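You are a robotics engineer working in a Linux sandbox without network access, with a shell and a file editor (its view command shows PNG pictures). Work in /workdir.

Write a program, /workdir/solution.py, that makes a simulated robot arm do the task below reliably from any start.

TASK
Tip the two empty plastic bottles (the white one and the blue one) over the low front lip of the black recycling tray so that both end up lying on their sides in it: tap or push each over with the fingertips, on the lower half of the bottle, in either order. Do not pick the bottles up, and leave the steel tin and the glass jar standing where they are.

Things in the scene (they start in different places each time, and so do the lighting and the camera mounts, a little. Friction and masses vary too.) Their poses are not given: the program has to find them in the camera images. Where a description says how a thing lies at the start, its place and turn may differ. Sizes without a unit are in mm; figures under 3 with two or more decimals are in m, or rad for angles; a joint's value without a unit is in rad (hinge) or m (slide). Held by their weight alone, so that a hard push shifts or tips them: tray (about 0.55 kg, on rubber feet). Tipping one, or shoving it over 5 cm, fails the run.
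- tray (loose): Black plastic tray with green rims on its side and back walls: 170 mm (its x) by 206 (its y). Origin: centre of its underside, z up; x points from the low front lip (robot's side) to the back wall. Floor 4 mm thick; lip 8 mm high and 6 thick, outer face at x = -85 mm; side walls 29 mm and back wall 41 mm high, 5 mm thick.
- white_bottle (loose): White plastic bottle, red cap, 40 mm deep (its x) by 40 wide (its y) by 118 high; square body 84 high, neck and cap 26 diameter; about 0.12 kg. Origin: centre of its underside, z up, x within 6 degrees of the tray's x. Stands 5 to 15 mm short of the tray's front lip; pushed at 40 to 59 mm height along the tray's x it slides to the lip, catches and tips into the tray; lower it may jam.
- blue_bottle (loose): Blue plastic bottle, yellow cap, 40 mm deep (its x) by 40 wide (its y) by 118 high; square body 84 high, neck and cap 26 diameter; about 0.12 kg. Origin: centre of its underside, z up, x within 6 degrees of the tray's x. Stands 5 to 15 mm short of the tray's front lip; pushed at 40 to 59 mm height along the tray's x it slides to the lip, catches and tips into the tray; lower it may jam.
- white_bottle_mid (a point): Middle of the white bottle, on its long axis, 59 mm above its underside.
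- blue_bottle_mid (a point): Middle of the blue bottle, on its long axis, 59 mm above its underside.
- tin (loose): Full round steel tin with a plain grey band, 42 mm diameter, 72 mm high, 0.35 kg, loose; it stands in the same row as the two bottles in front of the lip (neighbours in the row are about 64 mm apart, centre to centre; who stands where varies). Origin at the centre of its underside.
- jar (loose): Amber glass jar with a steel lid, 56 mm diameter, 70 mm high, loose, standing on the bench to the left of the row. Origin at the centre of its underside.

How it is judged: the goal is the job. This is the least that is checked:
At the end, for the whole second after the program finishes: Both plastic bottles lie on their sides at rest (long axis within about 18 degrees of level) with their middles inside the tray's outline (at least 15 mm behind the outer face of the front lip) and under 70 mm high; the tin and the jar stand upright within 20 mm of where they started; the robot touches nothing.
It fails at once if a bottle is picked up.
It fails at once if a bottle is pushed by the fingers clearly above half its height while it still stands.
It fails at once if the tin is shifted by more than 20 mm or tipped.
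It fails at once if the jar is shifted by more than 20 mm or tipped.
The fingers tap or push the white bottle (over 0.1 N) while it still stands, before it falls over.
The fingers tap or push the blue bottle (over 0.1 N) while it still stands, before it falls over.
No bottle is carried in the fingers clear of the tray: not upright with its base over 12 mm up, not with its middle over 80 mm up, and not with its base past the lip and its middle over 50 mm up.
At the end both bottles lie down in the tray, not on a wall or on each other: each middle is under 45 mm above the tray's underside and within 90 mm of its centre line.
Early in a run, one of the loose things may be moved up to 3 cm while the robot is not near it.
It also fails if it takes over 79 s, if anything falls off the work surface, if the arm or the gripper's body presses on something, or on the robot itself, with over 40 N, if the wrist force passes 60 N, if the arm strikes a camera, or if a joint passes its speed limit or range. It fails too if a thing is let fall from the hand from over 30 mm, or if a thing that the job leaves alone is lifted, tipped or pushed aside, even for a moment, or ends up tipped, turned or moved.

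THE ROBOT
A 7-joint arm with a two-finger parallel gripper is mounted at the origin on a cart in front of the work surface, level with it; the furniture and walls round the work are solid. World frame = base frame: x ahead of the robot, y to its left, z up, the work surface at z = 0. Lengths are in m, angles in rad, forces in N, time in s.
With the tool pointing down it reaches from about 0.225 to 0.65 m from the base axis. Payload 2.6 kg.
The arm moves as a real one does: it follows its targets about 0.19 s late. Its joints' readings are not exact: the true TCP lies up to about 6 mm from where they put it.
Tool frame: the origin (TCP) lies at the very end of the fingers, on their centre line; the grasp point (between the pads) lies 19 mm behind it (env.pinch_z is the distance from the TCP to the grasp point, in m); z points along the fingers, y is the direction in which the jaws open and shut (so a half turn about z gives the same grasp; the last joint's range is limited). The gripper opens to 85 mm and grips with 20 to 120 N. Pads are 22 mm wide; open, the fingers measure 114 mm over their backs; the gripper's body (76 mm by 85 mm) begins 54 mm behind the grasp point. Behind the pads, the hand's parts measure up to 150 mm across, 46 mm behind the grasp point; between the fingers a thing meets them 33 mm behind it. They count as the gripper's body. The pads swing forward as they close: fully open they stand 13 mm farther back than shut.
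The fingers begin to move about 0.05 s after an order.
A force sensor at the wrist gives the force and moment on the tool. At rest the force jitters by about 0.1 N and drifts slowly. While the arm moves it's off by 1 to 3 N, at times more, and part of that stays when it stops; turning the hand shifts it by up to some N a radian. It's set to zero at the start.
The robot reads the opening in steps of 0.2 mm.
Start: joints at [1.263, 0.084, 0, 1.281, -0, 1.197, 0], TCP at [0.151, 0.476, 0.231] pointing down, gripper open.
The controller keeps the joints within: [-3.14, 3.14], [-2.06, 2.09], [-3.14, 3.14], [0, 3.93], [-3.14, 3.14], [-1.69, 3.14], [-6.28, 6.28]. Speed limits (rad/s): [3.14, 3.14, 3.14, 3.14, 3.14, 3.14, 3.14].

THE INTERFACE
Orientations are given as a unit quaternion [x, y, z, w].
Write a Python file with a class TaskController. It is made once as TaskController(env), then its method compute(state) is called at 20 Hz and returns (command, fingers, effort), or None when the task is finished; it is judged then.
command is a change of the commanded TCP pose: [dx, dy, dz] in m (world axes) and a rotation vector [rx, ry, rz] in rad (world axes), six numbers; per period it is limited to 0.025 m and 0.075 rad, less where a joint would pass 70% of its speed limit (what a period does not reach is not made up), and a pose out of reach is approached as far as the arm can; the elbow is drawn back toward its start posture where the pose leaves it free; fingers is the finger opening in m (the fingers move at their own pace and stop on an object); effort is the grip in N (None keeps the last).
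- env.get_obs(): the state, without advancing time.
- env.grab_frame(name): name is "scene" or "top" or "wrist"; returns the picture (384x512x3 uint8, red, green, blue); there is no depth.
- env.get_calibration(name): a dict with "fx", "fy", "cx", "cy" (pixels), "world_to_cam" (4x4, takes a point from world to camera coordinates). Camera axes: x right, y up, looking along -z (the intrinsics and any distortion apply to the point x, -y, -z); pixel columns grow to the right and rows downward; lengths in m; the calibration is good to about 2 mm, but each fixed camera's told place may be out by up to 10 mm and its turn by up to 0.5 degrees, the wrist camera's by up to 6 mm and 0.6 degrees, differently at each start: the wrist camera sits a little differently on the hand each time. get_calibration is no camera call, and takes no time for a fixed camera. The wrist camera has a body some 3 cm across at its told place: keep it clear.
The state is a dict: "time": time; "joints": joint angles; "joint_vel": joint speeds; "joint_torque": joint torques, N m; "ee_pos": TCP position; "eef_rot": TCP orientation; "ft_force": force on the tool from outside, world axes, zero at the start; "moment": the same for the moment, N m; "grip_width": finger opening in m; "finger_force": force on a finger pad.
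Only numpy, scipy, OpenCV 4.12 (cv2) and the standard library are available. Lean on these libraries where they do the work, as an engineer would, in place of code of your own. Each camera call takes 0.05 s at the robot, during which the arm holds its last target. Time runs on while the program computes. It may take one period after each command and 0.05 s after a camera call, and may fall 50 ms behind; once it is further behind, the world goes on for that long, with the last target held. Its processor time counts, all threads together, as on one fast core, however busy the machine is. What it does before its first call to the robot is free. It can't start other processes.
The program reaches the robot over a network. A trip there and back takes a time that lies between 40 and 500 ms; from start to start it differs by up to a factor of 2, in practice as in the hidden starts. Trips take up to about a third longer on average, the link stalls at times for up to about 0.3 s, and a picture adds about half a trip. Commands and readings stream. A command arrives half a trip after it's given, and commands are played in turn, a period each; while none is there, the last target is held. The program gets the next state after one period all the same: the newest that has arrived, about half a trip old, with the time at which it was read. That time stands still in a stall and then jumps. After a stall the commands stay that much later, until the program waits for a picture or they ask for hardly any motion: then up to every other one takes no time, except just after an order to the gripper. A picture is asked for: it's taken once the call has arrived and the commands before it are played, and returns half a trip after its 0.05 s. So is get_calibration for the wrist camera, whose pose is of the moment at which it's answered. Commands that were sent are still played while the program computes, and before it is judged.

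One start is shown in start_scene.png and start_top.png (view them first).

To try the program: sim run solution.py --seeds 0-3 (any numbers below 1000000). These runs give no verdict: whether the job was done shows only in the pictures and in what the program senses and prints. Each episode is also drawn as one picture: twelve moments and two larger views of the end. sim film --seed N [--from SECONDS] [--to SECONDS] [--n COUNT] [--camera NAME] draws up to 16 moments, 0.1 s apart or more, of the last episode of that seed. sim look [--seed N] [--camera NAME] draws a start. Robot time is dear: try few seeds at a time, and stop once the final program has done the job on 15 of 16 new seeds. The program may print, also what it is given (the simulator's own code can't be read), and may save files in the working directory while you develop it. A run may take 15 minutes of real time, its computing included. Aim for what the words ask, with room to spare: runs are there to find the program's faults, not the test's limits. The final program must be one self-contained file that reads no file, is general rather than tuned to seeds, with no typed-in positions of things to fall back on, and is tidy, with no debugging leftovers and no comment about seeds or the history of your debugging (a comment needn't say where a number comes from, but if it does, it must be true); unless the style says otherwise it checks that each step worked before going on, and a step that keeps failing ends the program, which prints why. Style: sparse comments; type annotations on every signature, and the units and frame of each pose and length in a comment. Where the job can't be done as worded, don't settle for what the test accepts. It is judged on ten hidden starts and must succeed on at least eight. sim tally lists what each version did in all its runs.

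```bash
cd /workdir; ls -la; sim --help; nproc; python3 -V
```

View /workdir/start_scene.png

View /workdir/start_top.png

```text
total 528
drwxr-xr-x  3 agent agent   4096 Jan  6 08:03 .
drwxr-xr-x 23 root  root    4096 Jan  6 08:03 ..
drwxr-xr-x  2 agent agent   4096 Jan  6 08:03 pics
-rw-r--r--  1 agent agent 219699 Jan  1  1970 start_scene.png
-rw-r--r--  1 agent agent 305063 Jan  1  1970 start_top.png
usage: sim [-h] {run,look,film,tally} ...

positional arguments:
  {run,look,film,tally}

options:
  -h, --help            show this help message and exit
4
Python 3.13.15
```

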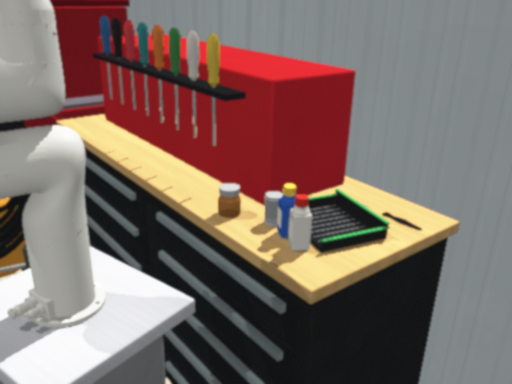

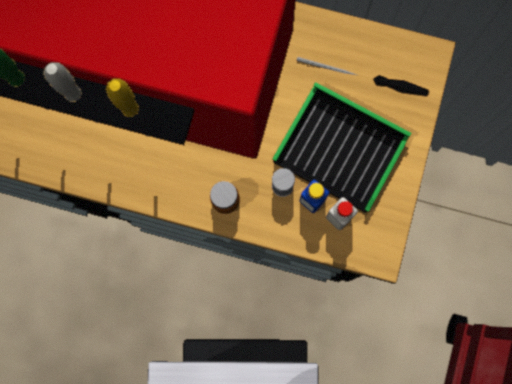

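```bash
cd /workdir; for c in run look film tally; do sim $c --help; done; for s in 1 2 3 4; do sim look --seed $s; done; ls pics
```

```text
usage: sim run [-h] [--seeds SEEDS] [--film] program

positional arguments:
  program

options:
  -h, --help     show this help message and exit
  --seeds SEEDS
  --film
usage: sim look [-h] [--seed SEED] [--camera CAMERA]

options:
  -h, --help       show this help message and exit
  --seed SEED
  --camera CAMERA
usage: sim film [-h] [--seed SEED] [--from START] [--to STOP] [--n N]
                [--camera CAMERA]

options:
  -h, --help       show this help message and exit
  --seed SEED
  --from START
  --to STOP
  --n N
  --camera CAMERA
usage: sim tally [-h] [program]

positional arguments:
  program

options:
  -h, --help  show this help message and exit
picture: /workdir/pics/look_1.png
picture: /workdir/pics/look_2.png
picture: /workdir/pics/look_3.png
picture: /workdir/pics/look_4.png
look_1.png
look_2.png
look_3.png
look_4.png
```

View /workdir/pics/look_1.png

View /workdir/pics/look_2.png

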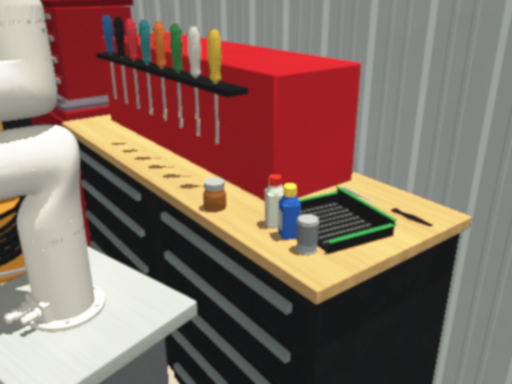

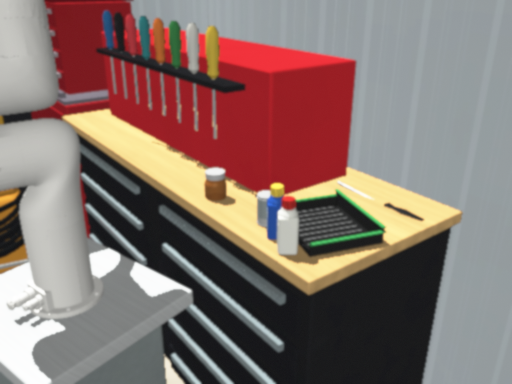

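```bash
cd /workdir; mkdir -p d; for s in 1 2 3 4 5 6 7 8 9 10 11 12; do sim look --seed $s --camera top >/dev/null; ls -t pics | head -1; cp pics/$(ls -t pics | head -1) d/top_$s.png; done; sim look --seed 1 --camera wrist; python3 -c "
import cv2,numpy as np
im=[cv2.imread(f'd/top_{s}.png') for s in range(1,13)]
print(im[0].shape)
cv2.imwrite('d/m.png',np.vstack([np.hstack(im[i:i+4]) for i in (0,4,8)]))"
cat > probe0.py <<'E'
import numpy as np, pickle
class TaskController:
    def __init__(s, env):
        s.env=env
        print(env.get_obs(), env.pinch_z, [a for a in dir(env) if not a.startswith('_')])
        for n in ('scene','top','wrist'):
            print(n, env.get_calibration(n), env.get_obs()['time'])
            env.grab_frame(n); print(env.get_obs()['time'])
    def compute(s, st):
        return None
E
sim run probe0.py --seeds 1
```

View /workdir/d/m.png

```text
look_5.png
look_6.png
look_7.png
look_8.png
look_9.png
look_10.png
look_11.png
look_12.png
look_13.png
look_14.png
look_15.png
look_16.png
picture: /workdir/pics/look_17.png
(384, 512, 3)
seed 1: ran (3.18 s)
  peaks (forces smoothed over 0.04 s; joint_speed as a share of its limit): {'wrist_N': 0.02, 'joint_speed': 0.0}
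  printed:
    {'time': 0.0, 'joints': array([ 1.26300362e+00,  8.38099364e-02,  3.77993673e-06,  1.28088684e+00,
            5.59800171e-06,  1.19710906e+00, -8.38317287e-06]), 'joint_vel': array([-1.42983092e-03, -9.47497130e-05,  1.80888792e-03,  1.43420311e-03,
            1.08615920e-03,  9.55899191e-04,  7.55393352e-04]), 'joint_torque': array([-4.40202323e-02, -2.16871488e+01,  8.52311874e-03,  1.62806181e+01,
            1.25632807e-01, -1.59958257e+00,  4.85340950e-02]), 'ee_pos': array([0.15147115, 0.47649144, 0.23128477]), 'eef_rot': array([ 8.07138830e-01,  5.90361676e-01, -1.46099397e-05,  7.26145040e-06]), 'ft_force': array([0., 0., 0.]), 'moment': array([ 0.00368184, -0.00842389,  0.00249229]), 'finger_force': 0.0, 'grip_width': 0.0855} 0.0187 ['IKError', 'get_calibration', 'get_obs', 'grab_frame', 'pinch_z']
    scene {'fx': 493.2334144915726, 'fy': 493.2334144915726, 'cx': 255.2571341683143, 'cy': 191.19887632266898, 'world_to_cam': array([[ 0.61392156, -0.7893529 , -0.0047245 , -0.32186125],
           [ 0.30983796,  0.23546392,  0.92117164, -0.1967985 ],
           [-0.72601705, -0.56699096,  0.38912786, -0.83028227],
           [ 0.        ,  0.        ,  0.        ,  1.        ]])} 0.0
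    0.3333
    top {'fx': 726.9416825678511, 'fy': 726.9416825678511, 'cx': 256.16842339810813, 'cy': 201.32906893742165, 'world_to_cam': array([[-0.01899679, -0.99981856,  0.00140676, -0.03339744],
           [ 0.99044448, -0.01862641,  0.13664842, -0.43972081],
           [-0.13659742,  0.0039892 ,  0.99061861, -1.30962503],
           [ 0.        ,  0.        ,  0.        ,  1.        ]])} 0.3333
    0.8583
    wrist {'fx': 317.08151518607065, 'fy': 317.08151518607065, 'cx': 258.2691277371806, 'cy': 189.10023958173133, 'world_to_cam': array([[ 9.52837936e-01, -3.03478150e-01,  9.38139495e-04,
            -1.13675883e-02],
           [ 2.90525977e-01,  9.11269450e-01, -2.91860663e-01,
            -4.40097501e-01],
           [ 8.77184361e-02,  2.78368465e-01,  9.56460388e-01,
            -5.24556032e-01],
           [ 0.00000000e+00,  0.00000000e+00,  0.00000000e+00,
             1.00000000e+00]])} 1.1667
    1.725
1 run
```

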